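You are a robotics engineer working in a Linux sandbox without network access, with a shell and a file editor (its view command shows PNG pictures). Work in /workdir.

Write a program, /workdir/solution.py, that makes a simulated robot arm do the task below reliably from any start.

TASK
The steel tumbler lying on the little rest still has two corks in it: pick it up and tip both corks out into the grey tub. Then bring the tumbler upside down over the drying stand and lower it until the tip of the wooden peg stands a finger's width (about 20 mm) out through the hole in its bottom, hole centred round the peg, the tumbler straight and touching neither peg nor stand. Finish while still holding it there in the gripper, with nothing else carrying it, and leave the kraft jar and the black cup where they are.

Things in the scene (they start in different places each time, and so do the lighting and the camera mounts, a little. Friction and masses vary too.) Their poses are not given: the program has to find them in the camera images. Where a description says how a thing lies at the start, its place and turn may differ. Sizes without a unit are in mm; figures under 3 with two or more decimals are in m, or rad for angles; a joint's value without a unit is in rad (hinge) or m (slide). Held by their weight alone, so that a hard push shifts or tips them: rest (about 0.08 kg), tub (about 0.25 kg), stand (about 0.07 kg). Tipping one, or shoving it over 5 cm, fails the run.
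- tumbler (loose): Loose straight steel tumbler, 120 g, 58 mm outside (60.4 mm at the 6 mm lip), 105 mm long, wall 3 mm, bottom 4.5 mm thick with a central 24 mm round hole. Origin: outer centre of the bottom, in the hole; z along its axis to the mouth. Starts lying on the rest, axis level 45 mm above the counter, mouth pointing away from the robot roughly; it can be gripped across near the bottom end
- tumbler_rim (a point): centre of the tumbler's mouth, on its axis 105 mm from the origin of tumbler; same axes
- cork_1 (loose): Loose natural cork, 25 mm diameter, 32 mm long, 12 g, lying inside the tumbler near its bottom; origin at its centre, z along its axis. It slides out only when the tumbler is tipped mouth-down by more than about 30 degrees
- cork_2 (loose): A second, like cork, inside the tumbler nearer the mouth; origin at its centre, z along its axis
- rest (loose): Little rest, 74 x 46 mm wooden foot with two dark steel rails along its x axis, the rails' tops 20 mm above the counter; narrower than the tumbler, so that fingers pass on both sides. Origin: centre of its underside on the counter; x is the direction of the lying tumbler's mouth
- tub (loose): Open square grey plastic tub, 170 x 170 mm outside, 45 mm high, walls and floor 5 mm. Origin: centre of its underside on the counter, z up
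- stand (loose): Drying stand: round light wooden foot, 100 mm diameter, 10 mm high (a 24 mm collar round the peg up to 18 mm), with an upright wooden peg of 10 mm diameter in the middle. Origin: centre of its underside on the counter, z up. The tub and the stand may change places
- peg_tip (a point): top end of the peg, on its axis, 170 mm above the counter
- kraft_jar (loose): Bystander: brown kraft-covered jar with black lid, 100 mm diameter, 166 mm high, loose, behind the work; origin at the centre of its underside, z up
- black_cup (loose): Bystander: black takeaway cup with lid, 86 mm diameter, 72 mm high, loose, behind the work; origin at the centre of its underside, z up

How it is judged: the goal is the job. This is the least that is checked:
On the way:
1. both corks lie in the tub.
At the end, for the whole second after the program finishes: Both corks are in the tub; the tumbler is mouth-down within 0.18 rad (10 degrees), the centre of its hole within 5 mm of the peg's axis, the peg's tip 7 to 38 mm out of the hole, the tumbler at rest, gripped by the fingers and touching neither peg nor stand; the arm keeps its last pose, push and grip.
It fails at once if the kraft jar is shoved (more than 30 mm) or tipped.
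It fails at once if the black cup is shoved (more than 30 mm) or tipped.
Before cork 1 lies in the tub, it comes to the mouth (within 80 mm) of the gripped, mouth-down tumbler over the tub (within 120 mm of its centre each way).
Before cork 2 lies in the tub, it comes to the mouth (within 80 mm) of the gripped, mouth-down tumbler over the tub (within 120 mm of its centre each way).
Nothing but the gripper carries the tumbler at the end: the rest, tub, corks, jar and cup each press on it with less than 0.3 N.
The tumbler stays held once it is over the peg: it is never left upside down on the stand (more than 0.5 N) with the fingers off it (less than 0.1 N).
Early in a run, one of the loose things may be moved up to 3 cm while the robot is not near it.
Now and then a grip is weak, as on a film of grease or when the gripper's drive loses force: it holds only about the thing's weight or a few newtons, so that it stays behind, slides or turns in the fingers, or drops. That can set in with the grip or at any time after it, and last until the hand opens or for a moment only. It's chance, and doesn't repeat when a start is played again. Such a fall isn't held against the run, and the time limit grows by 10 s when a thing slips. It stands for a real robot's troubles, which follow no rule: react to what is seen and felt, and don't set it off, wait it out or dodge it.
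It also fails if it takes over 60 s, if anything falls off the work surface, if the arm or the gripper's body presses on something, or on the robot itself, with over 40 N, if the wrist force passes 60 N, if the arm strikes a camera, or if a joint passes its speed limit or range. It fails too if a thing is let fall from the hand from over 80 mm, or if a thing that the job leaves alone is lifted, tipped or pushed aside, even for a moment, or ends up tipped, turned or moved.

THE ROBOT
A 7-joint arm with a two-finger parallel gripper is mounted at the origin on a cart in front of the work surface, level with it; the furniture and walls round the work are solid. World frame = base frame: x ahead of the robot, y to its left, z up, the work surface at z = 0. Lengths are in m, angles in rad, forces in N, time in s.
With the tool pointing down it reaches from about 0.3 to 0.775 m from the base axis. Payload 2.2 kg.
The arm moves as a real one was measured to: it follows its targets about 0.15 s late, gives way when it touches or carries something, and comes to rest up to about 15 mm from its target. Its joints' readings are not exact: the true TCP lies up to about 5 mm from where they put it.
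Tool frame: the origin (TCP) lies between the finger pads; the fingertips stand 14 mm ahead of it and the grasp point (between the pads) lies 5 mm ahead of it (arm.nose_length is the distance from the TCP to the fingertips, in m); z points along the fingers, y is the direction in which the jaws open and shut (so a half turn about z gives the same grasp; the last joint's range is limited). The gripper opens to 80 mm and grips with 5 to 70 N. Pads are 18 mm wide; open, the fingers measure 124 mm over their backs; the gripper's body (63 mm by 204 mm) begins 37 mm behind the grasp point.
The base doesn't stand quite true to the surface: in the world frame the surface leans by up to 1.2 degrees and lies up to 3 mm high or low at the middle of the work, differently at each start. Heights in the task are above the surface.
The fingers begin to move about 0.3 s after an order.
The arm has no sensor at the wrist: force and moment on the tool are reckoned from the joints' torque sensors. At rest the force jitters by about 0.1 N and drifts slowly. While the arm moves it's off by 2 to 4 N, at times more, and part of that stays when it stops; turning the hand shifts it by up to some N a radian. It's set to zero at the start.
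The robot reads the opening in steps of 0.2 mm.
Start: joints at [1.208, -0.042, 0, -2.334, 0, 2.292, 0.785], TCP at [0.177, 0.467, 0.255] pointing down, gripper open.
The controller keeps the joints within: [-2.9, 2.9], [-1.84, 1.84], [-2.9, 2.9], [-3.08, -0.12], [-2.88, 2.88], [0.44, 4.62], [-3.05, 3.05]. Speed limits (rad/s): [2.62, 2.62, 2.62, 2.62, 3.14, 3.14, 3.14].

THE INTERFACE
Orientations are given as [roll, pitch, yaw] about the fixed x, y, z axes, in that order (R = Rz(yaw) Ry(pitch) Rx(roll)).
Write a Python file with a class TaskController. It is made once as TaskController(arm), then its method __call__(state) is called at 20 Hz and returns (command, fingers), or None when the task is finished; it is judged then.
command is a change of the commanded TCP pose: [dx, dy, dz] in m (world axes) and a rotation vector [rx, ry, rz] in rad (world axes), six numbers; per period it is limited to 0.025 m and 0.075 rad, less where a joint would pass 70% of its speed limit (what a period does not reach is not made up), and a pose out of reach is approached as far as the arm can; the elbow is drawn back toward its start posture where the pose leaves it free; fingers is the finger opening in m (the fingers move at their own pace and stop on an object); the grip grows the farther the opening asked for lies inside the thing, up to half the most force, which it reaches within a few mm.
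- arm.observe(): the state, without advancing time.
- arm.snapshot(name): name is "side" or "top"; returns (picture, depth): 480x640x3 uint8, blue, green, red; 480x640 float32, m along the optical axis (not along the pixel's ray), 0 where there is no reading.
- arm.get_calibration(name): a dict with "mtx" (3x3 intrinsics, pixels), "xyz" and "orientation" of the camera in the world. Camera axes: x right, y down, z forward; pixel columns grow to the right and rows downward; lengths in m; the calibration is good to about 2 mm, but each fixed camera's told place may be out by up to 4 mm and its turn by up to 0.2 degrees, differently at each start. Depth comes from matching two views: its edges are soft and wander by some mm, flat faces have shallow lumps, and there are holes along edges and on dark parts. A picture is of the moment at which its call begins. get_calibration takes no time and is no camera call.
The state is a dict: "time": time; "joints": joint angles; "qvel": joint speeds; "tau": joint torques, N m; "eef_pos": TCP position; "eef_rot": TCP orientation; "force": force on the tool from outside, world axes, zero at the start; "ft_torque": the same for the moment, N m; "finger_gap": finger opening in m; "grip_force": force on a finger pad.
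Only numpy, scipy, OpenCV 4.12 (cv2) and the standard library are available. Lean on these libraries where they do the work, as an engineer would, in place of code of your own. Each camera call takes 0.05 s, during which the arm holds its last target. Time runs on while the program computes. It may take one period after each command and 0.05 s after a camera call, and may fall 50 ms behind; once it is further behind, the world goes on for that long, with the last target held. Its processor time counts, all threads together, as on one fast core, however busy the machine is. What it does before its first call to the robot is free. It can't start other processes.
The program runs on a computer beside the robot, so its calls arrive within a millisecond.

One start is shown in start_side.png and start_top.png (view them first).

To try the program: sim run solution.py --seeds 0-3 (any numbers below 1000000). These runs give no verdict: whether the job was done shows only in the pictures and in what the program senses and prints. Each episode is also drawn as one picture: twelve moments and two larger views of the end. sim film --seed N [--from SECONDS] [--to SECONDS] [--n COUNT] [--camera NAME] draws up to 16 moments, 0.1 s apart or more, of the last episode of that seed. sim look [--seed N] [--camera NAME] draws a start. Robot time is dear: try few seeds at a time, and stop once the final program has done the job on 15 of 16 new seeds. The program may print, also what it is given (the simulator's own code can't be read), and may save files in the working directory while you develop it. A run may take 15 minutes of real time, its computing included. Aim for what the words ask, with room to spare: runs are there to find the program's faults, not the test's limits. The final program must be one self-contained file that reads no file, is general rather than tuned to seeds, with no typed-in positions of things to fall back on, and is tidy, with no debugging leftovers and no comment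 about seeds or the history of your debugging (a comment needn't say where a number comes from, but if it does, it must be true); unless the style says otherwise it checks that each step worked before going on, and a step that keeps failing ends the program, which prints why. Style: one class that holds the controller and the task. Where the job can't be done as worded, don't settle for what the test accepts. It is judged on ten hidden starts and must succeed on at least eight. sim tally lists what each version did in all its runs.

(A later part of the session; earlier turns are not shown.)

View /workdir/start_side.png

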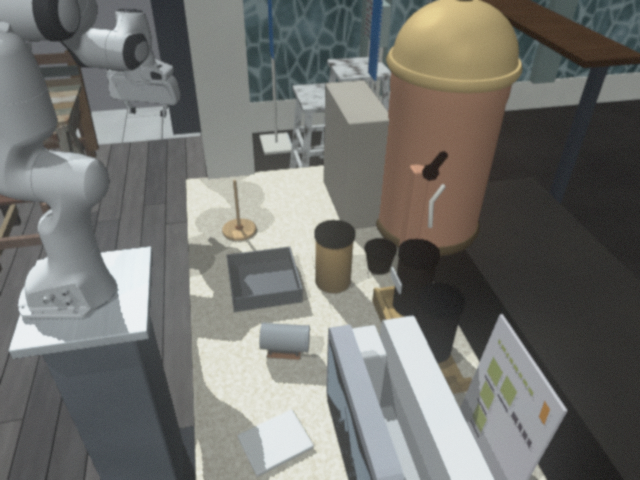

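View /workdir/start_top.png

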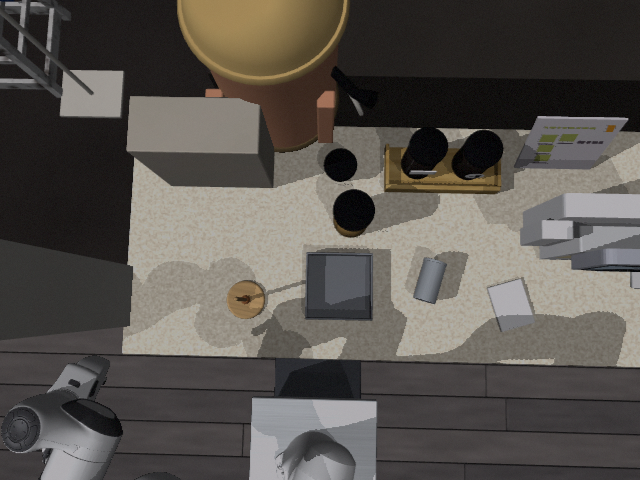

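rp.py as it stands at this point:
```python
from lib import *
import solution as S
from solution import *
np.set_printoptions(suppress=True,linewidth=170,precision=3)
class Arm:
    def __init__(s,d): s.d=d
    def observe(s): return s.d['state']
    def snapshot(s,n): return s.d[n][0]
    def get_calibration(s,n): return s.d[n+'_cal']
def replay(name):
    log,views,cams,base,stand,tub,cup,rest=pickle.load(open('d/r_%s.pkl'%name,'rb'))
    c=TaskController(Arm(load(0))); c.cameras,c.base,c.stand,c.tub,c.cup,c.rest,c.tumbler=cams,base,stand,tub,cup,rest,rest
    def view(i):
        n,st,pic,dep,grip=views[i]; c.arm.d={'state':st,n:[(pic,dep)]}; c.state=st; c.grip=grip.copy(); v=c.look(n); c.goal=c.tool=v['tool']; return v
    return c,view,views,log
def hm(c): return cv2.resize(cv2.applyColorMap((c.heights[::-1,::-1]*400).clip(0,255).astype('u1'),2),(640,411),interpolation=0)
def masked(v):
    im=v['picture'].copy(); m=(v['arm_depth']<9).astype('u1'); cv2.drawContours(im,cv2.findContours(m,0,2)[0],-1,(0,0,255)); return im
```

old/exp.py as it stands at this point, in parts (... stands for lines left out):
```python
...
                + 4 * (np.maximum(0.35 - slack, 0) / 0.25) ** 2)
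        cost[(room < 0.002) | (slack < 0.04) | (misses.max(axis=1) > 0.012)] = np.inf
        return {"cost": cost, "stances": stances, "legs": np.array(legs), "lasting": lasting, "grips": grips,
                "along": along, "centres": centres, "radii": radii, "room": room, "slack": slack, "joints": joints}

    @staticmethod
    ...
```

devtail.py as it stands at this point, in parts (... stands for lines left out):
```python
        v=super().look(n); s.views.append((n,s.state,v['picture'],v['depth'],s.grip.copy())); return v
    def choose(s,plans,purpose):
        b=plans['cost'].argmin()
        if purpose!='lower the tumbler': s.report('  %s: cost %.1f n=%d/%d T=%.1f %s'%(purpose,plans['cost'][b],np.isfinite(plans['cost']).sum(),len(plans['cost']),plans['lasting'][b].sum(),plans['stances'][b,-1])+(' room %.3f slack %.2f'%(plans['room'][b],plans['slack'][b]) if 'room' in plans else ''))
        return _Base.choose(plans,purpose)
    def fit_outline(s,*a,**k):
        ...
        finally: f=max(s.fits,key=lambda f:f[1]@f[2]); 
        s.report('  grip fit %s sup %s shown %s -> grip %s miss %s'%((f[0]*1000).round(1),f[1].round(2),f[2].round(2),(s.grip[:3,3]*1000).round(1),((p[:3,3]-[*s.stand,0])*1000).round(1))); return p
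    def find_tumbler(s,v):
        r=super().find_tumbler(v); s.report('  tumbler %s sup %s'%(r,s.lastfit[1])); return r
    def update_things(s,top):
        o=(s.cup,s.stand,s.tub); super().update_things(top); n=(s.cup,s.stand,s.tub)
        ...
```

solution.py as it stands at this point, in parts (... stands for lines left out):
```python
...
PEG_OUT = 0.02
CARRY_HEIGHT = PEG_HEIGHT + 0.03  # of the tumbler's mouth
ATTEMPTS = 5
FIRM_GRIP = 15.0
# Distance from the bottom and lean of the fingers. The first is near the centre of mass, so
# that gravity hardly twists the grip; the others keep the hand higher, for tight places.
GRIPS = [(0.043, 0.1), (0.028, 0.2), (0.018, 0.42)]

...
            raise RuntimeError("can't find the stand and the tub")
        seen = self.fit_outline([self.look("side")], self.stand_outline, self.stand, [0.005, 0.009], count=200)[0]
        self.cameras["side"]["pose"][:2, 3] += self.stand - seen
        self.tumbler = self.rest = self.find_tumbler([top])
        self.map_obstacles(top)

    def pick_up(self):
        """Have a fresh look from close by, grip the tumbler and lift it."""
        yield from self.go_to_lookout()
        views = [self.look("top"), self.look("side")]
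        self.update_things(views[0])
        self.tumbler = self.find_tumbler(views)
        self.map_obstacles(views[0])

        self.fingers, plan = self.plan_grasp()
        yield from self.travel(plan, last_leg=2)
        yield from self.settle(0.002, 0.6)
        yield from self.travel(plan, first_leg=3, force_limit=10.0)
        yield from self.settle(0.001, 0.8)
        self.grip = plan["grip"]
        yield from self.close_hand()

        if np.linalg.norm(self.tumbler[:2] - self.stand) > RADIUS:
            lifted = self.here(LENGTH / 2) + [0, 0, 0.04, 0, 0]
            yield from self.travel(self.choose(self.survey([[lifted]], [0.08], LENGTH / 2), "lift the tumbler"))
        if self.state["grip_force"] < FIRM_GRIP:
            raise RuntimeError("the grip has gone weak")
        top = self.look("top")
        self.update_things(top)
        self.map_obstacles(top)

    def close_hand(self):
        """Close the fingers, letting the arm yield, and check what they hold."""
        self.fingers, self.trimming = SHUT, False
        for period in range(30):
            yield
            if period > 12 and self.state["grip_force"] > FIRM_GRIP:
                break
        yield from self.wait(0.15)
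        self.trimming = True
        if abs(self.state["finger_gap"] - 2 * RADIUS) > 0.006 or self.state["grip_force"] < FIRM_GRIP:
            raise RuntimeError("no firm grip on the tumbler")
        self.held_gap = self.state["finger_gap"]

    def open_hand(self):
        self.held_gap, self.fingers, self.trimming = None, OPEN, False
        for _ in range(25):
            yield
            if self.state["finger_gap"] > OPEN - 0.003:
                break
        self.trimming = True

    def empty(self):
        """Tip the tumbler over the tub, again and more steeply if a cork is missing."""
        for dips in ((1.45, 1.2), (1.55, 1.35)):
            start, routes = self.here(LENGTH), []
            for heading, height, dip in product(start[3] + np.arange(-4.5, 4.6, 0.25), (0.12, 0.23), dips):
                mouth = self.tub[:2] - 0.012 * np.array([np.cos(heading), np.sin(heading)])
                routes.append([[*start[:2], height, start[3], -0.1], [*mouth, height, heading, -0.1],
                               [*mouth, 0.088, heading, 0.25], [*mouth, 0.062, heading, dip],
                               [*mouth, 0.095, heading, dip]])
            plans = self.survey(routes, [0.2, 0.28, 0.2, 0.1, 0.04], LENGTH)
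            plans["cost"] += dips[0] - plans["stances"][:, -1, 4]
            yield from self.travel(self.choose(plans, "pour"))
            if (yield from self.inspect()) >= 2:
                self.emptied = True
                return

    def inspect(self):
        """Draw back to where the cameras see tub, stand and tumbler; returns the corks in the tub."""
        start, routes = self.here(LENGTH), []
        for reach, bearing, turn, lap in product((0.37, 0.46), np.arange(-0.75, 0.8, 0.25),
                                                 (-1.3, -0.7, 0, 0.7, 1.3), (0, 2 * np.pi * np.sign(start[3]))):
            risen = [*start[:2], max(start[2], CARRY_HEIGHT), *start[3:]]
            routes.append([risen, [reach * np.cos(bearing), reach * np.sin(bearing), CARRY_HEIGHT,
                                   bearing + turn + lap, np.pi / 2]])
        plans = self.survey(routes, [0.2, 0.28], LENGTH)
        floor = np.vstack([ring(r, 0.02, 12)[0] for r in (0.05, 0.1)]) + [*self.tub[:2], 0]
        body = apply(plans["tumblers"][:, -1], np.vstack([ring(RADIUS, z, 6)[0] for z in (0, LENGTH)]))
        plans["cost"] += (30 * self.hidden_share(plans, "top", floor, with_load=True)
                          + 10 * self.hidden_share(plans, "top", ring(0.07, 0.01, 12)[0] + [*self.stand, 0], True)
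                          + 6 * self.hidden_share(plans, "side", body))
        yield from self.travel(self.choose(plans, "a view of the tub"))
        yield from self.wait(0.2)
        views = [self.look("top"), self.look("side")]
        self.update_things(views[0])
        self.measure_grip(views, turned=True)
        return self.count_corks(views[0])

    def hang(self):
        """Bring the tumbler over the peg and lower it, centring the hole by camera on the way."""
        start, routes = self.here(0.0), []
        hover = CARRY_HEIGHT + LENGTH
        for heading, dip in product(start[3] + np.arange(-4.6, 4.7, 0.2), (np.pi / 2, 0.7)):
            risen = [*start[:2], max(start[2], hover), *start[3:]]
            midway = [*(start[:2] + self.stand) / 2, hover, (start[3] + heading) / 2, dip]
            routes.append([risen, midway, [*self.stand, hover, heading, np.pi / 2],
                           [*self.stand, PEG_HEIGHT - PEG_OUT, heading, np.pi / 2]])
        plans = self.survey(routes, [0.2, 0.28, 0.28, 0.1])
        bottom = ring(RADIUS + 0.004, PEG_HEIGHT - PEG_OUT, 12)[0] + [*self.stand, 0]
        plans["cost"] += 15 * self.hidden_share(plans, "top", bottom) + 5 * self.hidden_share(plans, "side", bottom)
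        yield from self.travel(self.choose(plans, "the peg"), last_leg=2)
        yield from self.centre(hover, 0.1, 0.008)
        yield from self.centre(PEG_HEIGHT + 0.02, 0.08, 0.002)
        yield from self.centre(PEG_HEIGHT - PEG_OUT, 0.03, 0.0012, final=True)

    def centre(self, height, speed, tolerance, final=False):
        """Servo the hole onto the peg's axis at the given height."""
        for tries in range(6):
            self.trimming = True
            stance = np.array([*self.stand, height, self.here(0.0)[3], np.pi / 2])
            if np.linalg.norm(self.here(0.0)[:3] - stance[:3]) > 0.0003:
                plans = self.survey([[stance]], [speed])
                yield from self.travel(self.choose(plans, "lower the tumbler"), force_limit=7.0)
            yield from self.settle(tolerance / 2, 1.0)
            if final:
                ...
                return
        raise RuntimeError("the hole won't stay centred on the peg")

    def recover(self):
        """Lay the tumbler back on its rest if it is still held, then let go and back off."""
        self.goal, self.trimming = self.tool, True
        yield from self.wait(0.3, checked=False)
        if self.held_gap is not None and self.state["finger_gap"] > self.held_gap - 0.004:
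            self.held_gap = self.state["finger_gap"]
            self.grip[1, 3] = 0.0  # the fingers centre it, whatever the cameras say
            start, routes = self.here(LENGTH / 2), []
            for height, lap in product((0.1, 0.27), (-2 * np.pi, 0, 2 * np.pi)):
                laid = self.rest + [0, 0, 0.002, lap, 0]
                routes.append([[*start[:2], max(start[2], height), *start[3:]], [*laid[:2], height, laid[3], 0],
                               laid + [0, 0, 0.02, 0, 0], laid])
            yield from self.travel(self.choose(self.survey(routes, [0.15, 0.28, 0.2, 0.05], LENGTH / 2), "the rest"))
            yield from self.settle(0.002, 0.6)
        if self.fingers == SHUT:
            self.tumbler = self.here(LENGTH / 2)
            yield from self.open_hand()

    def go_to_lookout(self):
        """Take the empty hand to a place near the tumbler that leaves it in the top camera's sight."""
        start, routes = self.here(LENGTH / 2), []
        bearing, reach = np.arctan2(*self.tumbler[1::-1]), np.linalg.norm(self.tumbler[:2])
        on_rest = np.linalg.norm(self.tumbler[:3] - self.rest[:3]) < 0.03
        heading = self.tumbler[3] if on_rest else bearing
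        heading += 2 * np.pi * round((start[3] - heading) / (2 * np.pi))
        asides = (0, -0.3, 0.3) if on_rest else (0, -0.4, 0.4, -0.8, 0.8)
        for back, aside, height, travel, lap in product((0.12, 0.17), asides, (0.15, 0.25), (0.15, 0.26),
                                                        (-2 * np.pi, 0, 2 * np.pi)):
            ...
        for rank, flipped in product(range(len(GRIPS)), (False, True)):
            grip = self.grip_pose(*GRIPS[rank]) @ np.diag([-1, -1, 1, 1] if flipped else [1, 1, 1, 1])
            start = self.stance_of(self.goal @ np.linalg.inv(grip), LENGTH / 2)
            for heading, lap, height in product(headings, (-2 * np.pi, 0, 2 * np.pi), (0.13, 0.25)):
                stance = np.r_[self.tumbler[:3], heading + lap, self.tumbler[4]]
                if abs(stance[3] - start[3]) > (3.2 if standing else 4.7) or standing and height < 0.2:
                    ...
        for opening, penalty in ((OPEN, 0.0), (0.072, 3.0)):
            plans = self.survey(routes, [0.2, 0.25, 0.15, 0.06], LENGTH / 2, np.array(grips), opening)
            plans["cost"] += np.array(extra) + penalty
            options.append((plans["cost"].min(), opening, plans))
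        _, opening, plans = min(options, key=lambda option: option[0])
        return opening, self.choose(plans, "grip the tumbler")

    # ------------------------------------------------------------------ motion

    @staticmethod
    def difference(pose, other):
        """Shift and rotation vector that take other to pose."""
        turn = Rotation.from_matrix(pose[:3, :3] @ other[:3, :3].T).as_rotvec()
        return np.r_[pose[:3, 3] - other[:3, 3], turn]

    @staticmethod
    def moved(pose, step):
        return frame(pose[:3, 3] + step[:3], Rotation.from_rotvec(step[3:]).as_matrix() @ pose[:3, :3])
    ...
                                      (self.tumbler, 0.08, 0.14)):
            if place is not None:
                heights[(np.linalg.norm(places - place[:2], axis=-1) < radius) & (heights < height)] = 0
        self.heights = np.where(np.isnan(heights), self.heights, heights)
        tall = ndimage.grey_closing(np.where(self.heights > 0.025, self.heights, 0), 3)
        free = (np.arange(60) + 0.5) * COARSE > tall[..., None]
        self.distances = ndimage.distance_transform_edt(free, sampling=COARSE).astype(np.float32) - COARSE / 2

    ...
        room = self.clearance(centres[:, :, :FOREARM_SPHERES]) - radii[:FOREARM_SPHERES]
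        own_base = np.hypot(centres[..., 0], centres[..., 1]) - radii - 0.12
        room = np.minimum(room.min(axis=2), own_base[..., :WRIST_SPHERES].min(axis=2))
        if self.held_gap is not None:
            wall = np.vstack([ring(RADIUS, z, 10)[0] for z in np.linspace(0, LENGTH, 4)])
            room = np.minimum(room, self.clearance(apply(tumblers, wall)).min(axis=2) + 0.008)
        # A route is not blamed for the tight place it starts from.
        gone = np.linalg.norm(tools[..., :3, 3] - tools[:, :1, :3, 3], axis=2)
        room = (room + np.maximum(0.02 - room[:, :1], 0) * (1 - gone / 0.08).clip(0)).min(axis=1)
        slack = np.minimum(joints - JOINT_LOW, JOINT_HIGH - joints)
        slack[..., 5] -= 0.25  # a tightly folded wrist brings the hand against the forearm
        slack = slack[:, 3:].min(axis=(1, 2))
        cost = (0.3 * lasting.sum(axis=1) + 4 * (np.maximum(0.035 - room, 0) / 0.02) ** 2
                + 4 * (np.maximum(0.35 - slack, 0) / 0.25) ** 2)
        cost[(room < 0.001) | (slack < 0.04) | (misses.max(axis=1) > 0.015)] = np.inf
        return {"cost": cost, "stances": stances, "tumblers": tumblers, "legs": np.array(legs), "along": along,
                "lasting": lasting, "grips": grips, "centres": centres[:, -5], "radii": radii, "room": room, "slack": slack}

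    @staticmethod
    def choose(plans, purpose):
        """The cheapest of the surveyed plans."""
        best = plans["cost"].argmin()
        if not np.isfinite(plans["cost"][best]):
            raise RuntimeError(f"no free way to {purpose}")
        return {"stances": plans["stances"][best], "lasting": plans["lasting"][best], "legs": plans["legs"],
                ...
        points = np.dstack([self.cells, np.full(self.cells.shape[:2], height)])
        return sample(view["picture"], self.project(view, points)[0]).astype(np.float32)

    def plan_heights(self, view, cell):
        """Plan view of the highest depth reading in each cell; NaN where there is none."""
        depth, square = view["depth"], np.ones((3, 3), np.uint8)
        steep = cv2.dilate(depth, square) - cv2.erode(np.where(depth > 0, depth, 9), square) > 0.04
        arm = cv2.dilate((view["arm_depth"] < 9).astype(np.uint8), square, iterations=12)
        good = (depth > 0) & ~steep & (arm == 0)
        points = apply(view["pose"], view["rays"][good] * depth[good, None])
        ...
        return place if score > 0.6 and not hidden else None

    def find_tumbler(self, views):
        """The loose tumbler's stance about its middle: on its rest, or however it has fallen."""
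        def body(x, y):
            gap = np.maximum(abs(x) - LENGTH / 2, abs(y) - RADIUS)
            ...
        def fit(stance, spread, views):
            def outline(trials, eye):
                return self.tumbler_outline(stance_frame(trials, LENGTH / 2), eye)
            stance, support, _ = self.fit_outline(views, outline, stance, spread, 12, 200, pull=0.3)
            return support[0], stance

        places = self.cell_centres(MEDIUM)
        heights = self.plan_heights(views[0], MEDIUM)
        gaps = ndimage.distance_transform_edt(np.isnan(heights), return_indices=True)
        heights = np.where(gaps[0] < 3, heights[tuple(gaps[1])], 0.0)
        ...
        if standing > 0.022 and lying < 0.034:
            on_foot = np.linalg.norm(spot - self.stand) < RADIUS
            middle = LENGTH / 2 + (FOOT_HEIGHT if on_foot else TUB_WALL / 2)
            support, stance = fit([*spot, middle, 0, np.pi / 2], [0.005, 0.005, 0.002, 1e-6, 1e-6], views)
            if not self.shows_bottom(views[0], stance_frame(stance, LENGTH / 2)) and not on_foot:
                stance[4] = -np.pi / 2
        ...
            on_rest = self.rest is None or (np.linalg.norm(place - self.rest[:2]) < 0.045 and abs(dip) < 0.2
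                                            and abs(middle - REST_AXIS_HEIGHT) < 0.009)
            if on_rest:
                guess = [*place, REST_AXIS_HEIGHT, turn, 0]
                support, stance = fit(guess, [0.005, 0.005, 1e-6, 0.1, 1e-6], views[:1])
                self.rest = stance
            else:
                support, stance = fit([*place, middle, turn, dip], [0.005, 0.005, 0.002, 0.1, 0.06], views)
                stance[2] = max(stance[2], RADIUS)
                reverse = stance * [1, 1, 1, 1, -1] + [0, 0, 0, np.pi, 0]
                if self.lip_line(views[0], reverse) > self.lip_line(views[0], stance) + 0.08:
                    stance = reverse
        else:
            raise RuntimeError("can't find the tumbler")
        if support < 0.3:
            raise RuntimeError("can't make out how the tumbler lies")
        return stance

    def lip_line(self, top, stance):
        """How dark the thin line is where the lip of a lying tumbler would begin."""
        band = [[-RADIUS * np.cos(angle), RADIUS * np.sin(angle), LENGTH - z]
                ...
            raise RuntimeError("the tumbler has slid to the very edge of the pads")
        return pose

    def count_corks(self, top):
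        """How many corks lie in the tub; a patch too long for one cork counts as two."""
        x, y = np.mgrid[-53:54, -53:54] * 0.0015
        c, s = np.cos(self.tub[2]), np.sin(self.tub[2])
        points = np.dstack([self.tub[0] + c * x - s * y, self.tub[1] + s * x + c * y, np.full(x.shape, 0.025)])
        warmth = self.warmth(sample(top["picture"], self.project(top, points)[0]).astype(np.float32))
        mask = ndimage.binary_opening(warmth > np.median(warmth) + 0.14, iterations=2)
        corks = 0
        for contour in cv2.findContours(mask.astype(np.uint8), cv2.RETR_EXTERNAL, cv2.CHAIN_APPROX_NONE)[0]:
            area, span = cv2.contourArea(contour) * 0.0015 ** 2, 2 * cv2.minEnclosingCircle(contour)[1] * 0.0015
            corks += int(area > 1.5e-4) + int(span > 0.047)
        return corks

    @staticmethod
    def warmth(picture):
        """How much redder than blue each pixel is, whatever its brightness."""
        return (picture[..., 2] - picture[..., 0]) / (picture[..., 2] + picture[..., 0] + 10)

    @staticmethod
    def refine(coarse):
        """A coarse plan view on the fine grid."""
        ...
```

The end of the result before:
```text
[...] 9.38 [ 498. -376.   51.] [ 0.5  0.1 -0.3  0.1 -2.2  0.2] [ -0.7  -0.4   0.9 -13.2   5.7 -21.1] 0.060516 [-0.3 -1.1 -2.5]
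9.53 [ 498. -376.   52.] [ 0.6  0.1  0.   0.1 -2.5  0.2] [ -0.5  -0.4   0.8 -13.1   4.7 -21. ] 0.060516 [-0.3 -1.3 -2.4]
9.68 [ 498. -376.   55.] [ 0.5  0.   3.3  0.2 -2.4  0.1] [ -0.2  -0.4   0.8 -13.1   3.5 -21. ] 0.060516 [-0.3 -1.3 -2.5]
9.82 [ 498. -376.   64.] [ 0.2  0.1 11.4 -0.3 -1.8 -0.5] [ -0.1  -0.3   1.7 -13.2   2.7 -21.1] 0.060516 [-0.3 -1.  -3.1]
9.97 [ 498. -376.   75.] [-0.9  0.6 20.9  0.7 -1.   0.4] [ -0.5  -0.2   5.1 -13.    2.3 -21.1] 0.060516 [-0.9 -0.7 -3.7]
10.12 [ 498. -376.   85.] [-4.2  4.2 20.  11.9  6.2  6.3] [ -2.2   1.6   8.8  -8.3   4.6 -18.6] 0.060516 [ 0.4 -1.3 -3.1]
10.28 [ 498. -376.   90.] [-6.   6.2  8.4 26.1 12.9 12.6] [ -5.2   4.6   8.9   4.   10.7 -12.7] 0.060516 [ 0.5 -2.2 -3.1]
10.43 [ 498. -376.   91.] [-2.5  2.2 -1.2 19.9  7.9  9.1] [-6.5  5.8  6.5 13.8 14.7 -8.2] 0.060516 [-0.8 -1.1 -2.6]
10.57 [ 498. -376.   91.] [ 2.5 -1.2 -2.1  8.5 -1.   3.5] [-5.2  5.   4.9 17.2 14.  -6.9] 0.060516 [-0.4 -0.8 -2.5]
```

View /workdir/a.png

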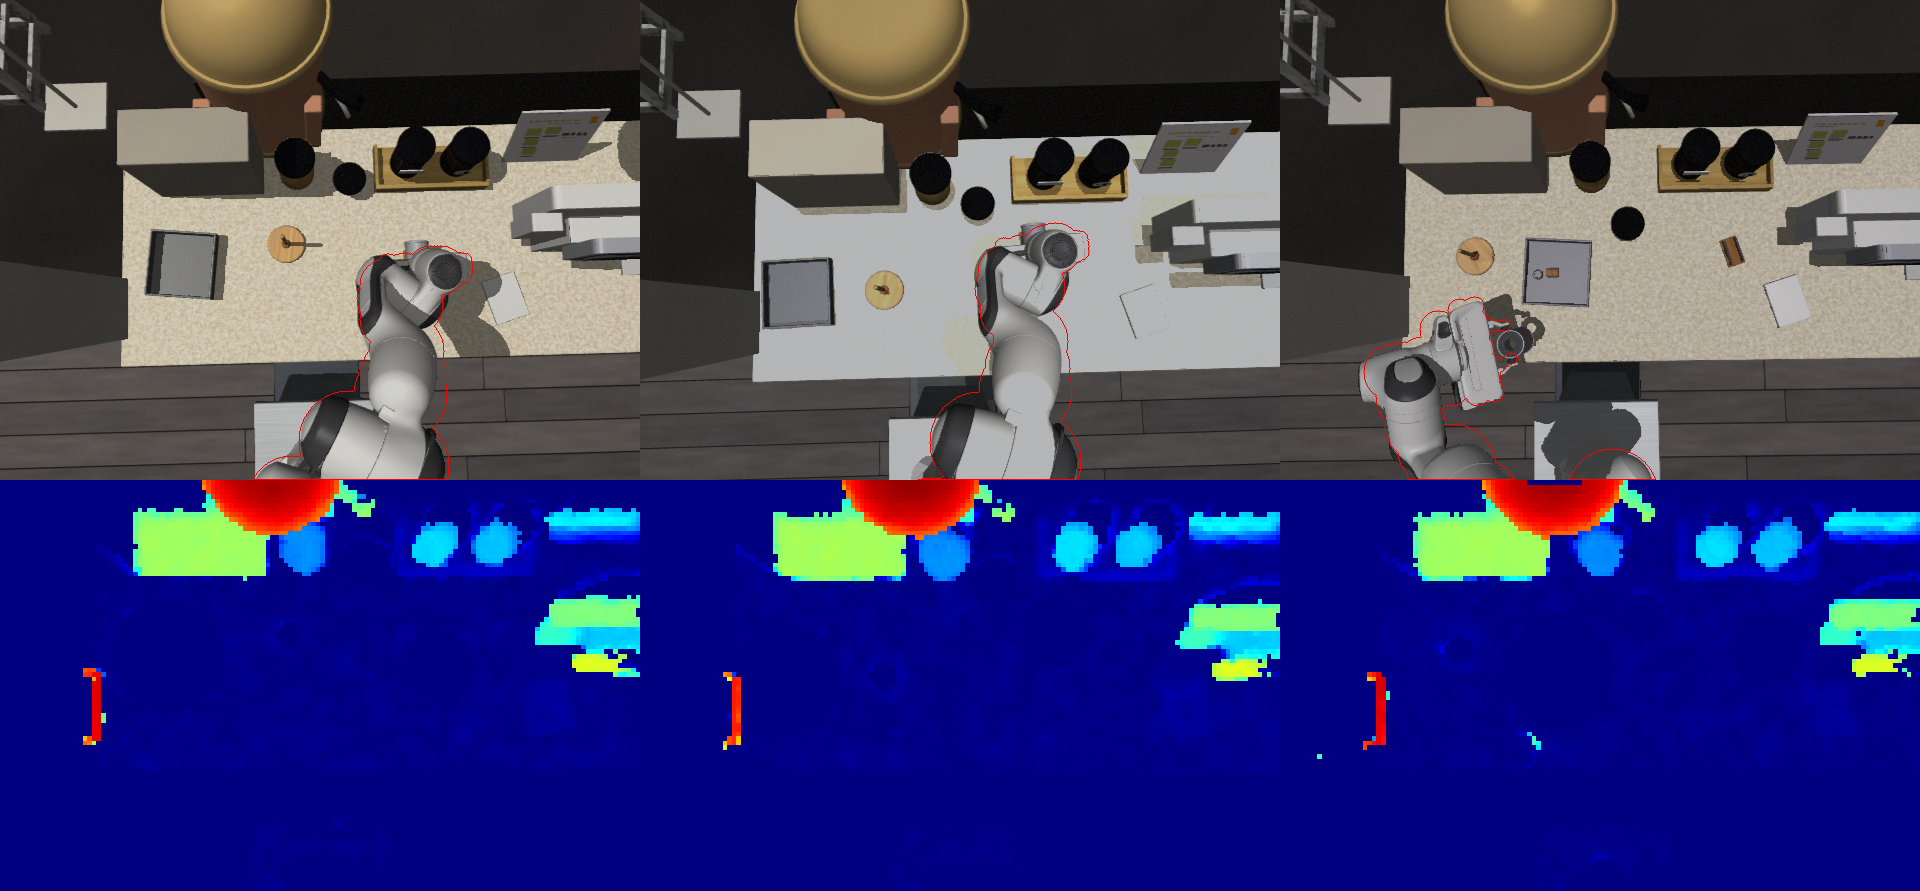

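```bash
cd /workdir; sed -i 's/"room": room, "slack": slack}/"room": room, "slack": slack, "misses": misses.max(axis=1)}/' solution.py; cat > t7.py <<'E'
from rp import *
c,view,views,log=replay('56_20')
for i in (0,2,4): v=view(i); c.map_obstacles(v)
c.held_gap=.06
def ch(p,n):
    for k in range(len(p['cost'])):
        if p['slack'][k]>0 and k%4>1: print(p['stances'][k,-1],p['room'][k].round(3),p['slack'][k].round(2),p['misses'][k].round(3))
    raise RuntimeError
c.choose=ch
try: next(c.empty())
except RuntimeError: pass
c,view,views,log=replay('53_36')
T=[]
for i in (5,6):
    v=view(i); q=c.project(v,np.r_[c.tub[:2],.02])[0]; T.append(cv2.resize(cv2.getRectSubPix(v['picture'],(100,100),tuple(np.rint(q))),(600,600),interpolation=cv2.INTER_CUBIC))
    h=apply(v['pose'],(v['rays']*v['depth'][...,None]).reshape(-1,3))[:,2].reshape(480,640).astype('f4')
    if i==5: T.append(cv2.resize(cv2.applyColorMap((cv2.getRectSubPix(h,(100,100),tuple(np.rint(q)))*6000).clip(0,255).astype('u1'),2),(600,600)));print(v['picture'][272,250:282])
cv2.imwrite('a.png',np.hstack(T))
E
python3 t7.py
```

View /workdir/a.png

```text
[ 0.46   0.393  0.095 -1.187  1.45 ] -0.055 0.1 0.002
[ 0.46   0.393  0.095 -1.187  1.2  ] -0.055 0.1 0.001
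[ 0.457  0.392  0.095 -0.937  1.45 ] -0.049 0.31 0.002
[ 0.457  0.392  0.095 -0.937  1.2  ] -0.049 0.31 0.001
[ 0.455  0.39   0.095 -0.687  1.45 ] -0.04 0.53 0.002
[ 0.455  0.39   0.095 -0.687  1.2  ] -0.04 0.53 0.001
[ 0.453  0.387  0.095 -0.437  1.45 ] -0.032 0.66 0.002
[ 0.453  0.387  0.095 -0.437  1.2  ] -0.032 0.77 0.001
[ 0.452  0.384  0.095 -0.187  1.45 ] -0.037 0.38 0.003
[ 0.452  0.384  0.095 -0.187  1.2  ] -0.024 0.65 0.001
[0.452 0.381 0.095 0.063 1.2  ] -0.007 0.43 0.002
[0.453 0.379 0.095 0.313 1.2  ] -0.011 0.22 0.004
[0.454 0.376 0.095 0.563 1.2  ] -0.029 0.08 0.006
[0.456 0.374 0.095 0.813 1.2  ] -0.06 0.08 0.006
[0.458 0.372 0.095 1.063 1.2  ] -0.06 0.22 0.004
[0.461 0.371 0.095 1.313 1.2  ] -0.065 0.42 0.002
[0.464 0.37  0.095 1.563 1.45 ] -0.065 0.35 0.004
[0.464 0.37  0.095 1.563 1.2  ] -0.065 0.63 0.001
[0.467 0.371 0.095 1.813 1.45 ] -0.06 0.61 0.002
[0.467 0.371 0.095 1.813 1.2  ] -0.065 0.84 0.001
[0.47  0.372 0.095 2.063 1.45 ] -0.065 0.85 0.002
[0.47  0.372 0.095 2.063 1.2  ] -0.055 0.94 0.001
[0.472 0.373 0.095 2.313 1.45 ] -0.055 0.94 0.002
[0.472 0.373 0.095 2.313 1.2  ] -0.055 0.94 0.001
[0.474 0.376 0.095 2.563 1.45 ] -0.044 0.94 0.002
[0.474 0.376 0.095 2.563 1.2  ] -0.044 0.94 0.001
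[0.476 0.378 0.095 2.813 1.45 ] -0.028 0.94 0.003
[0.476 0.378 0.095 2.813 1.2  ] -0.024 0.94 0.002
[0.476 0.381 0.095 3.063 1.45 ] -0.024 0.89 0.005
[0.476 0.381 0.095 3.063 1.2  ] -0.024 0.94 0.003
[0.476 0.384 0.095 3.313 1.45 ] -0.028 0.12 0.052
[0.476 0.384 0.095 3.313 1.2  ] -0.028 0.45 0.029
[0.475 0.387 0.095 3.563 1.45 ] -0.027 0.14 0.026
[0.475 0.387 0.095 3.563 1.2  ] -0.027 0.43 0.014
[0.474 0.39  0.095 3.813 1.2  ] -0.027 0.27 0.003
[0.471 0.392 0.095 4.063 1.45 ] -0.035 0.04 0.002
[0.471 0.392 0.095 4.063 1.2  ] -0.035 0.36 0.001
[[137 130 133]
 [136 131 132]
 [138 132 133]
 [ 85  92 107]
 [128 123 127]
 [134 128 129]
 [136 129 131]
 [138 130 131]
 [136 130 130]
 [136 130 131]
 [ 98 103 114]
 [ 49  59  76]
 [ 34  39  45]
 [130 124 125]
 [138 131 132]
 [140 132 134]
 [ 73  88 113]
 [ 65  96 133]
 [ 64  96 133]
 [ 64  96 134]
 [ 63  93 130]
 [ 59  89 124]
 [ 63  93 129]
 [ 66  97 135]
 [ 71 105 145]
 [ 69 101 141]
 [ 64  95 132]
 [ 55  83 115]
 [ 48  61  79]
 [131 126 127]
 [140 134 135]
 [139 132 134]]
```

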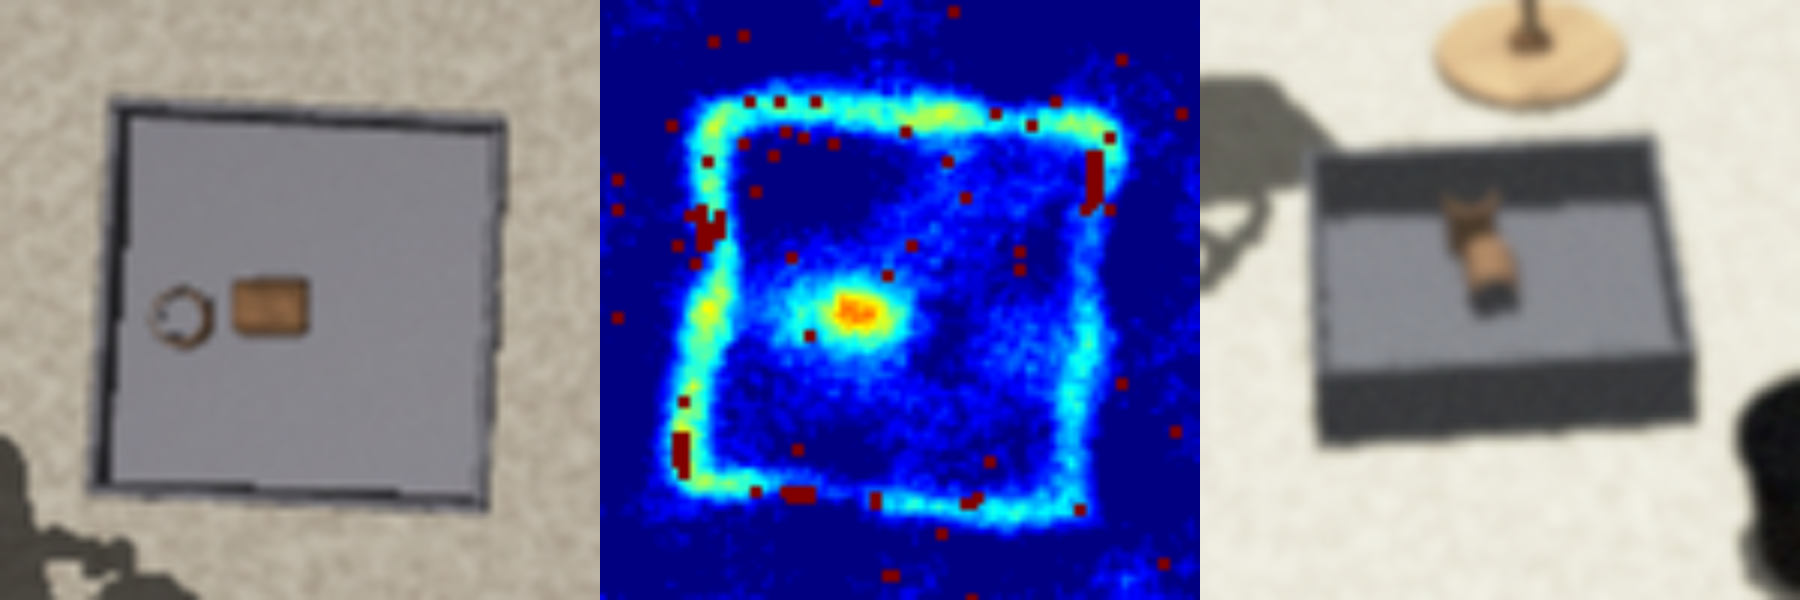

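```bash
cd /workdir; cat > ed.py <<'E'
import re
class Ed:
    def __init__(s,f='solution.py'): s.f=f; s.s=open(f).read()
    def rep(s,a,b):
        assert s.s.count(a)==1,(s.s.count(a),a); s.s=s.s.replace(a,b)
    def meth(s,name,new):
        m=re.search(r'(    @staticmethod\n)?    def %s\(.*?\n\n(?=    (def|@|# --))'%name,s.s,re.S); assert m,name
        s.s=s.s[:m.start()]+(new.strip('\n')+'\n\n' if new else '')+s.s[m.end():]
    def save(s): open(s.f,'w').write(s.s); open('dev.py','w').write(s.s+open('devtail.py').read())
E
python3 - <<'E'
from ed import *
e=Ed()
e.meth('pick_up','''
    def pick_up(self):
        """Grip the tumbler and lift it."""
        yield from self.watch_tumbler()
        self.fingers, plan = self.plan_grasp()
        yield from self.travel(plan, last_leg=2)
        yield from self.settle(0.003, 0.6)
        yield from self.travel(plan, first_leg=3, force_limit=10.0)
        yield from self.settle(0.0015, 0.8)
        self.grip = plan["grip"]
        yield from self.close_hand()

        lifted = self.here(LENGTH / 2) + [0, 0, 0.04, 0, 0]
        yield from self.travel(self.choose(self.survey([[lifted]], [0.08], LENGTH / 2), "lift the tumbler"))
        if self.state["grip_force"] < FIRM_GRIP:
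            raise RuntimeError("the grip has gone weak")
        top = self.look("top")
        self.update_things(top)
        self.map_obstacles(top)

    def watch_tumbler(self):
        """Look from close by until two looks agree on where the tumbler is."""
        on_rest = np.linalg.norm(self.tumbler[:3] - self.rest[:3]) < 0.03
        margin, in_view = 0.02 if on_rest else 0.1, False
        for _ in range(8):
            if in_view:
                yield from self.wait(0.3)
            else:
                yield from self.go_to_lookout(margin)
            views = [self.look("top"), self.look("side")]
            self.update_things(views[0])
            found, in_view = self.find_tumbler(views)
            if found is None:
                margin += 0.07
                continue
            shift, self.tumbler = np.linalg.norm(found[:2] - self.tumbler[:2]), found
            if in_view and shift < 0.004:
                self.map_obstacles(views[0])
                return
            margin = min(margin + 0.015, 0.06)
        raise RuntimeError("can't get a steady view of the tumbler")
''')
e.meth('empty','''
    def empty(self):
        """Tip the tumbler over the tub, once more if a cork is missing."""
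        def route(heading, dip, x, y, ahead, height, reach, share):
            forward = np.array([np.cos(heading), np.sin(heading)])
            mouth = self.tub[:2] + [x, y] - 0.012 * forward
            return [[*start[:2], max(height, start[2]), start[3], -0.1],
                    [*self.midway(start, mouth, reach), height, start[3] + share * (heading - start[3]), -0.1],
                    [*(mouth + ahead * forward), height, heading, -0.1],
                    [*(mouth + 0.6 * ahead * forward), 0.088, heading, 0.25],
                    [*mouth, 0.062, heading, dip], [*mouth, 0.095, heading, dip]]

        def dislike(plans, heading, dip, x, y, ahead, height, reach, share):
            return 6 * (1.5 - dip) ** 2 + 2500 * (x ** 2 + y ** 2) + 400 * ahead ** 2 + 2 * height

        for _ in range(2):
            start = self.here(LENGTH)
            ranges = [(start[3] - 4.5, start[3] + 4.5), (1.0, 1.5), (-0.025, 0.025), (-0.025, 0.025), (0, 0.06),
                      (0.12, 0.26), (0.36, 0.58), (0.3, 1.0)]
            speeds = [0.2, 0.28, 0.28, 0.2, 0.1, 0.04]
            yield from self.travel(self.search("pour", route, ranges, speeds, LENGTH, dislike))
            if (yield from self.inspect()) >= 2:
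                self.emptied = True
                return
''')
e.meth('inspect','''
    def inspect(self):
        """Draw back to where the cameras see tub, stand and tumbler; returns the corks in the tub."""
        def route(reach, bearing, heading, early):
            place = reach * np.array([np.cos(bearing), np.sin(bearing)])
            risen = [*(start[:2] + early * (place - start[:2])), max(start[2], CARRY_HEIGHT), *start[3:]]
            return [risen, [*place, CARRY_HEIGHT, heading, np.pi / 2]]

        def dislike(plans, *_):
            floor = np.vstack([ring(r, 0.02, 12)[0] for r in (0.05, 0.105)]) + [*self.tub[:2], 0]
            foot = ring(FOOT_RADIUS + 0.025, FOOT_HEIGHT, 12)[0] + [*self.stand, 0]
            body = apply(plans["tumblers"][:, -1], np.vstack([ring(RADIUS, z, 6)[0] for z in (0, LENGTH)]))
            return (30 * self.hidden_share(plans, "top", floor, with_load=True)
                    + 15 * self.hidden_share(plans, "top", foot, with_load=True)
                    + 4 * self.hidden_share(plans, "side", body))

        start = self.here(LENGTH)
        ranges = [(0.33, 0.55), (-0.75, 0.75), (start[3] - 3.5, start[3] + 3.5), (0, 0.2)]
        yield from self.travel(self.search("a view of the tub", route, ranges, [0.2, 0.28], LENGTH, dislike))
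        yield from self.wait(0.2)
        views = [self.look("top"), self.look("side")]
        self.update_things(views[0])
        self.measure_grip(views, turned=True)
        return self.count_corks(views[0])
''')
e.meth('hang','''
    def hang(self):
        """Bring the tumbler over the peg and lower it, centring the hole by camera on the way."""
        def route(heading, dip, reach, share):
            return [[*start[:2], max(start[2], hover), *start[3:]],
                    [*self.midway(start, self.stand, reach), hover, start[3] + share * (heading - start[3]), dip],
                    [*self.stand, hover, heading, np.pi / 2], [*self.stand, final, heading, np.pi / 2]]

        def dislike(plans, *_):
            bottom = ring(RADIUS + 0.004, final, 12)[0] + [*self.stand, 0]
            return 15 * self.hidden_share(plans, "top", bottom) + 5 * self.hidden_share(plans, "side", bottom)

        start, hover, final = self.here(0.0), CARRY_HEIGHT + LENGTH, PEG_HEIGHT - PEG_OUT
        ranges = [(start[3] - 5.0, start[3] + 5.0), (0.4, np.pi / 2), (0.36, 0.58), (0.2, 0.9)]
        plan = self.search("the peg", route, ranges, [0.2, 0.28, 0.28, 0.1], 0.0, dislike)
        yield from self.travel(plan, last_leg=2)
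        yield from self.centre(hover, 0.1, 0.01)
        yield from self.centre(PEG_HEIGHT + 0.02, 0.08, 0.002)
        yield from self.centre(final, 0.03, 0.0012, final=True)
''')
e.meth('recover','''
    def recover(self):
        """Stop pushing, lay the tumbler back on its rest if it is still held, and let go."""
        self.goal, self.trim, self.trimming = self.tool, np.zeros(6), False
        yield from self.wait(0.4, checked=False)
        self.goal, self.trim, self.trimming = self.tool, self.difference(self.sent, self.tool), True
        if self.held_gap is not None and self.state["finger_gap"] > self.held_gap - 0.004:
            yield from self.lay_down()
        if self.fingers == SHUT:
            self.tumbler = self.here(LENGTH / 2)
            yield from self.open_hand()

    def lay_down(self):
        """Bring the held tumbler back to where it lay on its rest."""
        def route(lap, height, reach, share):
            laid = self.rest + [0, 0, 0.002, 2 * np.pi * round(lap), 0]
            turned = start[3:] + share * (laid[3:] - start[3:])
            return [[*start[:2], max(start[2], height), *start[3:]], [*self.midway(start, laid, reach), height, *turned],
                    [*laid[:2], height, *laid[3:]], laid + [0, 0, 0.02, 0, 0], laid]

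        self.grip[1, 3] = 0.0  # the fingers centre it, whatever the cameras say
        start = self.here(LENGTH / 2)
        ranges = [(-1.2, 1.2), (0.08, 0.3), (0.36, 0.62), (0.2, 0.9)]
        yield from self.travel(self.search("the rest", route, ranges, [0.15, 0.28, 0.28, 0.2, 0.05], LENGTH / 2))
        yield from self.settle(0.002, 0.6)
''')
e.meth('go_to_lookout','''
    def go_to_lookout(self, margin):
        """Take the empty hand near the tumbler, leaving it and a margin in the top camera's sight."""
        def route(back, aside, height, heading, travel, retreat):
            place = max(reach - back, 0.3) * np.array([np.cos(bearing + aside), np.sin(bearing + aside)])
            away = start[:2] - retreat * self.goal[:2, 2]
            return [[*away, max(start[2], travel), *start[3:]],
                    [*place, max(travel, height), heading, 0], [*place, height, heading, 0]]

        def dislike(plans, back, aside, height, heading, travel, retreat):
            patch = np.vstack([ring(r * (0.05 + margin), 0.05, 14)[0] for r in (0.5, 1)]) + [*self.tumbler[:2], 0]
            distance = np.linalg.norm(plans["stances"][:, -1, :3] - self.tumbler[:3], axis=1)
            return 20 * self.hidden_share(plans, "top", patch) + 12 * distance - 0.5 * np.cos(heading - self.tumbler[3])

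        start = self.here(LENGTH / 2)
        bearing, reach = np.arctan2(*self.tumbler[1::-1]), np.linalg.norm(self.tumbler[:2])
        swing = min(0.25 + 4 * margin, 1.2)
        ranges = [(0.05, 0.2), (-swing, swing), (0.125, 0.28), (start[3] - 4.0, start[3] + 4.0), (0.13, 0.28), (0, 0.06)]
        yield from self.travel(self.search("a lookout", route, ranges, [0.15, 0.35, 0.25], LENGTH / 2, dislike))
''')
e.rep("(0.13, 0.25)):","(0.11, 0.25)):")
e.rep('''            options.append((plans["cost"].min(), opening, plans))''','''            options.append((plans["cost"].min(), opening, plans))
            if plans["cost"].min() < 3.0:
                break''')
e.rep('''        self.tumbler = self.rest = self.find_tumbler([top])
''','''        self.tumbler, _ = self.find_tumbler([top])
        if self.tumbler is None:
            raise RuntimeError("can't find the tumbler")
''')
e.rep('''        cost[(room < 0.001) | (slack < 0.04) | (misses.max(axis=1) > 0.015)] = np.inf
''','''        miss = misses.max(axis=1)
        cost += BLOCKED * ((room < 0.001) | (slack < 0.04) | (miss > 0.015)) + 500 * np.maximum(miss - 0.008, 0)
''')
e.rep(', "misses": misses.max(axis=1)}',', "joints": joints}')
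e.rep('''    @staticmethod
    def choose(''','''    def search(self, purpose, route, ranges, speeds, along, dislike=None):
        """The best plan for route(*parameters), by random trials that are bred from the best."""
        low, high = np.array(ranges).T
        trials = self.random.uniform(low, high, (150, len(low)))
        for generation in range(7):
            plans = self.survey([route(*trial) for trial in trials], speeds, along)
            if dislike:
                plans["cost"] += dislike(plans, *trials.T)
            if generation >= 2 and plans["cost"].min() < 1.5 * generation:
                break
            parents = trials[np.argsort(plans["cost"])[:8]]
            scatter = np.minimum(0.22 * (high - low), 0.3) * self.random.standard_normal((5, *parents.shape))
            fresh = self.random.uniform(low, high, (12 if generation < 2 else 60, len(low)))
            trials = np.vstack([parents, *np.clip(parents + scatter, low, high), fresh])
        return self.choose(plans, purpose)

    @staticmethod
    def midway(start, end, reach):
        """The place at the given distance from the base that lies in bearing between two others."""
        middle = (start[:2] + end[:2]) / 2
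        return reach * middle / np.linalg.norm(middle)

    @staticmethod
    def choose(''')
e.rep('if not np.isfinite(plans["cost"][best]):','if plans["cost"][best] > BLOCKED / 2:')
e.rep('FIRM_GRIP = 15.0\n','FIRM_GRIP = 15.0\nBLOCKED = 200.0  # the cost of a plan that must not be run\n')
e.rep('''        self.heights = np.where(np.isnan(heights), self.heights, heights)
        tall = ndimage.grey_closing(np.where(self.heights > 0.025, self.heights, 0), 3)
''','''        if self.held_gap is not None:
            heights[np.linalg.norm(places - self.tumbler[:2], axis=-1) < 0.08] = np.nan
        self.heights = np.where(np.isnan(heights), self.heights, heights)
        tall = np.minimum(self.heights, ndimage.rank_filter(self.heights, -3, 3))  # without lone spikes
        tall = ndimage.grey_closing(np.where(tall > 0.025, tall, 0), 3)
''')
e.rep('def plan_heights(self, view, cell):','def plan_heights(self, view, cell, arm_margin=12):')
e.rep('iterations=12)','iterations=arm_margin)')
e.rep('heights = self.plan_heights(views[0], MEDIUM)','heights = self.plan_heights(views[0], MEDIUM, arm_margin=4)')
e.rep('''        """The loose tumbler's stance about its middle: on its rest, or however it has fallen."""''','''        """The loose tumbler's stance about its middle (or None), and whether all of it is in sight."""''')
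e.rep('''            stance, support, _ = self.fit_outline(views, outline, stance, spread, 12, 200, pull=0.3)
            return support[0], stance
''','''            stance, support, shown = self.fit_outline(views, outline, stance, spread, 12, 200, pull=0.3)
            return support[0], shown[0], stance
''')
e.rep("support, stance = fit([*spot","support, shown, stance = fit([*spot")
e.rep('''                guess = [*place, REST_AXIS_HEIGHT, turn, 0]
                support, stance = fit(guess, [0.005, 0.005, 1e-6, 0.1, 1e-6], views[:1])
                self.rest = stance
''','''                guesses = [[*place, REST_AXIS_HEIGHT, turn, 0]] + ([] if self.rest is None else [self.rest])
                fits = [fit(guess, [0.006, 0.006, 1e-6, 0.1, 1e-6], views[:1]) for guess in guesses]
                support, shown, stance = max(fits, key=lambda option: option[0])
                if support > 0.35:
                    self.rest = stance
''')
e.rep("support, stance = fit([*place, middle","support, shown, stance = fit([*place, middle")
e.rep('''        else:
            raise RuntimeError("can't find the tumbler")
        if support < 0.3:
            raise RuntimeError("can't make out how the tumbler lies")
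        return stance
''','''        else:
            return None, False
        return (stance, shown > 0.85) if support > 0.35 else (None, False)
''')
e.meth('count_corks','''
    def count_corks(self, top):
        """How many corks lie in the tub; a patch too long for one cork counts as two."""
        cell = 0.0015
        x, y = np.mgrid[-52:53, -52:53] * cell
        c, s = np.cos(self.tub[2]), np.sin(self.tub[2])
        points = np.dstack([self.tub[0] + c * x - s * y, self.tub[1] + s * x + c * y, np.full(x.shape, 0.025)])
        picture = sample(top["picture"].astype(np.float32), self.project(top, points)[0])
        warmth = self.warmth(cv2.GaussianBlur(picture, (0, 0), 0.8))
        # A cork on its end shows only a brown ring, which the closing joins up.
        mask = (warmth > np.median(warmth) + 0.08).astype(np.uint8)
        mask = cv2.morphologyEx(mask, cv2.MORPH_CLOSE, np.ones((5, 5)))
        corks = 0
        for contour in cv2.findContours(mask, cv2.RETR_EXTERNAL, cv2.CHAIN_APPROX_NONE)[0]:
            width, span = min(cv2.minAreaRect(contour)[1]) * cell, 2 * cv2.minEnclosingCircle(contour)[1] * cell
            if width > 0.008 and span > 0.018:
                corks += 2 if span > 0.048 else 1
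        return corks
''')
e.save()
d=Ed('devtail.py'); d.rep("np.isfinite(plans['cost']).sum()","(plans['cost']<100).sum()"); d.rep("'  tumbler %s sup %s'%(r,s.lastfit[1])","'  tumbler %s sup %s shown %s'%(r,s.lastfit[1],s.lastfit[2])"); open('devtail.py','w').write(d.s); Ed().save()
E
cat > kin.py <<'E'
# kinematic dry run of the plans on saved starts
import sys,time
from rp import *
class K(TaskController):
    def choose(s,plans,purpose):
        b=plans['cost'].argmin()
        if purpose not in('lower the tumbler','lift the tumbler'): s.out.append('%s c%.1f r%.0f s%.2f T%.1f h%.1f%s'%(purpose[-7:],plans['cost'][b],plans['room'][b]*1000,plans['slack'][b],plans['lasting'][b].sum(),plans['stances'][b,-1,3],' d%.2f o%.0f'%(plans['stances'][b,-1,4],1000*np.linalg.norm(plans['stances'][b,-1,:2]-s.tub[:2])) if purpose=='pour' else ' g%.0f'%(plans['grips'][b,2,3]*1000) if 'grip' in purpose else ' dist%.0f'%(1000*np.linalg.norm(plans['stances'][b,-1,:3]-s.tumbler[:3])) if 'lookout' in purpose else ''))
        p=TaskController.choose(plans,purpose); p['q']=plans['joints'][b]; return p
    def travel(s,p,first_leg=0,last_leg=99,**k):
        i=np.flatnonzero(p['legs']<=last_leg)[-1]+1
        s.state=dict(s.state,joints=p['q'][i]); s.goal=s.tool=stance_frame(p['stances'][i],p['along'])@p['grip']; yield
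    def measure_grip(s,*a,**k): return s.goal@np.linalg.inv(s.grip)
    def count_corks(s,t): return 2
def run(k,jig=None):
    c=K(Arm(load(k))); c.out=[]; c.take_stock(); c.update_things=lambda t:0
    if jig is not None:
        r=np.random.default_rng(jig); c.random=r
        for a in (c.tub,c.stand): t=r.uniform(0,7); a[:2]+=.021*np.array([np.cos(t),np.sin(t)])
    t=time.process_time()
    try:
        list(c.go_to_lookout(.02)); f,p=c.plan_grasp(); list(c.travel(p)); c.grip=p['grip']; c.held_gap=.06; c.state['finger_gap']=.06
        c.goal=c.goal.copy(); c.goal[2,3]+=.04
        list(c.empty()); list(c.hang())
    except RuntimeError as e: c.out.append('FAIL '+str(e))
    return '%d cpu%.1f | '%(k,time.process_time()-t)+' | '.join(c.out)
if __name__=='__main__':
    from multiprocessing import Pool
    jobs=[(k,None if j==0 else j*100+k) for j in map(int,sys.argv[1:]) for k in range(18)]
    for r in Pool(4).starmap(run,jobs): print(r)
E
export OMP_NUM_THREADS=1 OPENBLAS_NUM_THREADS=1; python3 kin.py 0 | grep -v done
```

```text
0 cpu2.3 | lookout c2.8 r30 s0.54 T2.9 h-0.1 dist178 | tumbler c11.0 r9 s0.55 T1.6 h0.3 g15 | pour c4.4 r18 s0.62 T4.3 h1.5 d1.50 o15 | the tub c0.4 r68 s0.46 T1.2 h1.8 | the peg c4.4 r20 s0.48 T2.8 h2.8
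1 cpu2.9 | lookout c2.0 r47 s0.41 T2.5 h-0.5 dist141 | tumbler c0.4 r37 s0.41 T1.4 h-0.0 g42 | pour c3.7 r37 s0.45 T8.1 h3.4 d1.16 o10 | the tub c0.9 r38 s0.34 T2.9 h-4.6 | the peg c212.7 r16 s0.00 T4.7 h4.0 | FAIL no free way to the peg
2 cpu2.2 | lookout c2.7 r34 s0.52 T2.8 h-0.4 dist192 | tumbler c0.5 r37 s0.52 T1.5 h-0.4 g42 | pour c2.5 r40 s0.35 T4.3 h-1.5 d1.13 o14 | the tub c0.7 r64 s0.60 T2.3 h-3.2 | the peg c5.0 r15 s0.33 T3.7 h4.0
3 cpu2.3 | lookout c2.1 r37 s0.41 T2.7 h-0.5 dist141 | tumbler c0.4 r37 s0.41 T1.4 h-0.0 g42 | pour c3.7 r32 s0.35 T5.0 h-1.0 d1.24 o14 | the tub c0.9 r34 s0.50 T2.8 h-3.2 | the peg c3.1 r20 s0.45 T2.7 h3.7
4 cpu1.8 | lookout c2.0 r40 s0.48 T2.6 h-0.5 dist141 | tumbler c0.4 r37 s0.48 T1.3 h-0.2 g42 | pour c2.1 r38 s0.64 T5.4 h2.3 d1.50 o6 | the tub c0.3 r60 s0.40 T1.0 h2.2 | the peg c3.0 r20 s0.41 T2.3 h2.8
5 cpu2.6 | lookout c2.1 r34 s0.66 T2.9 h0.4 dist143 | tumbler c0.4 r37 s0.66 T1.3 h0.1 g42 | pour c5.4 r25 s0.69 T6.5 h3.0 d1.21 o31 | the tub c1.0 r27 s0.38 T1.2 h2.7 | the peg c3.0 r20 s0.35 T2.3 h3.0
6 cpu1.9 | lookout c2.1 r34 s0.59 T2.2 h-0.1 dist158 | tumbler c0.5 r32 s0.59 T1.4 h-0.3 g42 | pour c1.9 r40 s0.69 T4.9 h1.9 d1.45 o20 | the tub c0.4 r65 s0.55 T1.2 h1.8 | the peg c3.1 r20 s0.57 T2.5 h2.8
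7 cpu2.8 | lookout c2.1 r44 s0.33 T2.6 h0.3 dist149 | tumbler c0.4 r37 s0.34 T1.4 h-0.1 g42 | pour c3.4 r37 s0.38 T5.0 h-1.9 d1.38 o8 | the tub c0.6 r39 s0.59 T1.9 h-3.1 | the peg c7.7 r14 s0.35 T4.1 h-2.2
8 cpu3.2 | lookout c2.4 r41 s0.57 T3.2 h0.1 dist163 | tumbler c0.4 r37 s0.57 T1.4 h-0.1 g42 | pour c5.1 r47 s0.34 T7.3 h3.5 d1.25 o6 | the tub c5.0 r39 s0.10 T3.0 h-4.4 | the peg c213.0 r16 s0.00 T4.8 h4.0 | FAIL no free way to the peg
9 cpu2.4 | lookout c2.0 r38 s0.51 T2.3 h0.5 dist149 | tumbler c6.9 r20 s0.50 T1.8 h0.3 g15 | pour c4.8 r35 s0.30 T4.9 h0.8 d1.00 o33 | the tub c0.7 r35 s0.62 T2.5 h0.5 | the peg c4.4 r20 s0.36 T2.8 h0.9
10 cpu2.0 | lookout c2.1 r33 s0.58 T2.5 h-0.3 dist152 | tumbler c2.5 r32 s0.58 T1.3 h0.1 g27 | pour c1.9 r41 s0.35 T4.2 h1.5 d1.28 o9 | the tub c0.3 r69 s0.55 T1.1 h1.7 | the peg c3.1 r20 s0.55 T2.6 h2.7
11 cpu1.9 | lookout c2.0 r39 s0.34 T2.6 h-0.5 dist141 | tumbler c0.4 r37 s0.34 T1.3 h-0.4 g42 | pour c2.6 r33 s0.37 T4.3 h-1.4 d1.20 o11 | the tub c0.7 r35 s0.55 T2.2 h-3.1 | the peg c3.4 r20 s0.36 T3.8 h-2.4
12 cpu1.9 | lookout c1.8 r50 s0.36 T2.5 h-0.0 dist126 | tumbler c0.4 r37 s0.36 T1.3 h-0.4 g42 | pour c2.4 r33 s0.46 T5.3 h2.2 d1.50 o18 | the tub c0.3 r42 s0.38 T1.0 h2.2 | the peg c3.0 r20 s0.39 T2.5 h2.9
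13 cpu2.1 | lookout c2.1 r37 s0.53 T2.9 h-0.5 dist141 | tumbler c0.4 r37 s0.54 T1.3 h-0.0 g42 | pour c4.2 r31 s0.33 T5.1 h1.5 d1.15 o21 | the tub c0.4 r33 s0.61 T1.3 h1.9 | the peg c3.1 r20 s0.41 T2.7 h2.6
14 cpu2.4 | lookout c2.0 r43 s0.36 T2.4 h0.5 dist147 | tumbler c0.4 r37 s0.36 T1.3 h0.5 g42 | pour c5.1 r32 s0.51 T6.1 h2.7 d1.24 o12 | the tub c0.4 r47 s0.62 T1.2 h2.3 | the peg c3.1 r20 s0.62 T2.5 h1.5
15 cpu2.3 | lookout c2.1 r39 s0.40 T2.8 h-0.5 dist141 | tumbler c0.4 r37 s0.40 T1.4 h0.0 g42 | pour c2.4 r34 s0.77 T4.5 h1.9 d1.40 o25 | the tub c0.3 r41 s0.37 T1.1 h2.0 | the peg c6.3 r12 s0.41 T2.8 h2.6
16 cpu2.5 | lookout c2.2 r33 s0.57 T3.0 h-0.5 dist141 | tumbler c0.4 r37 s0.58 T1.3 h-0.1 g42 | pour c5.7 r22 s0.53 T5.8 h1.5 d1.18 o28 | the tub c2.2 r22 s0.42 T1.4 h1.8 | the peg c3.0 r20 s0.41 T2.5 h2.7
17 cpu2.0 | lookout c2.1 r37 s0.43 T2.9 h-0.5 dist141 | tumbler c0.4 r37 s0.43 T1.3 h-0.7 g42 | pour c2.0 r38 s0.59 T4.8 h1.1 d1.32 o9 | the tub c0.5 r38 s0.60 T1.7 h2.2 | the peg c3.0 r20 s0.61 T2.1 h2.5
```

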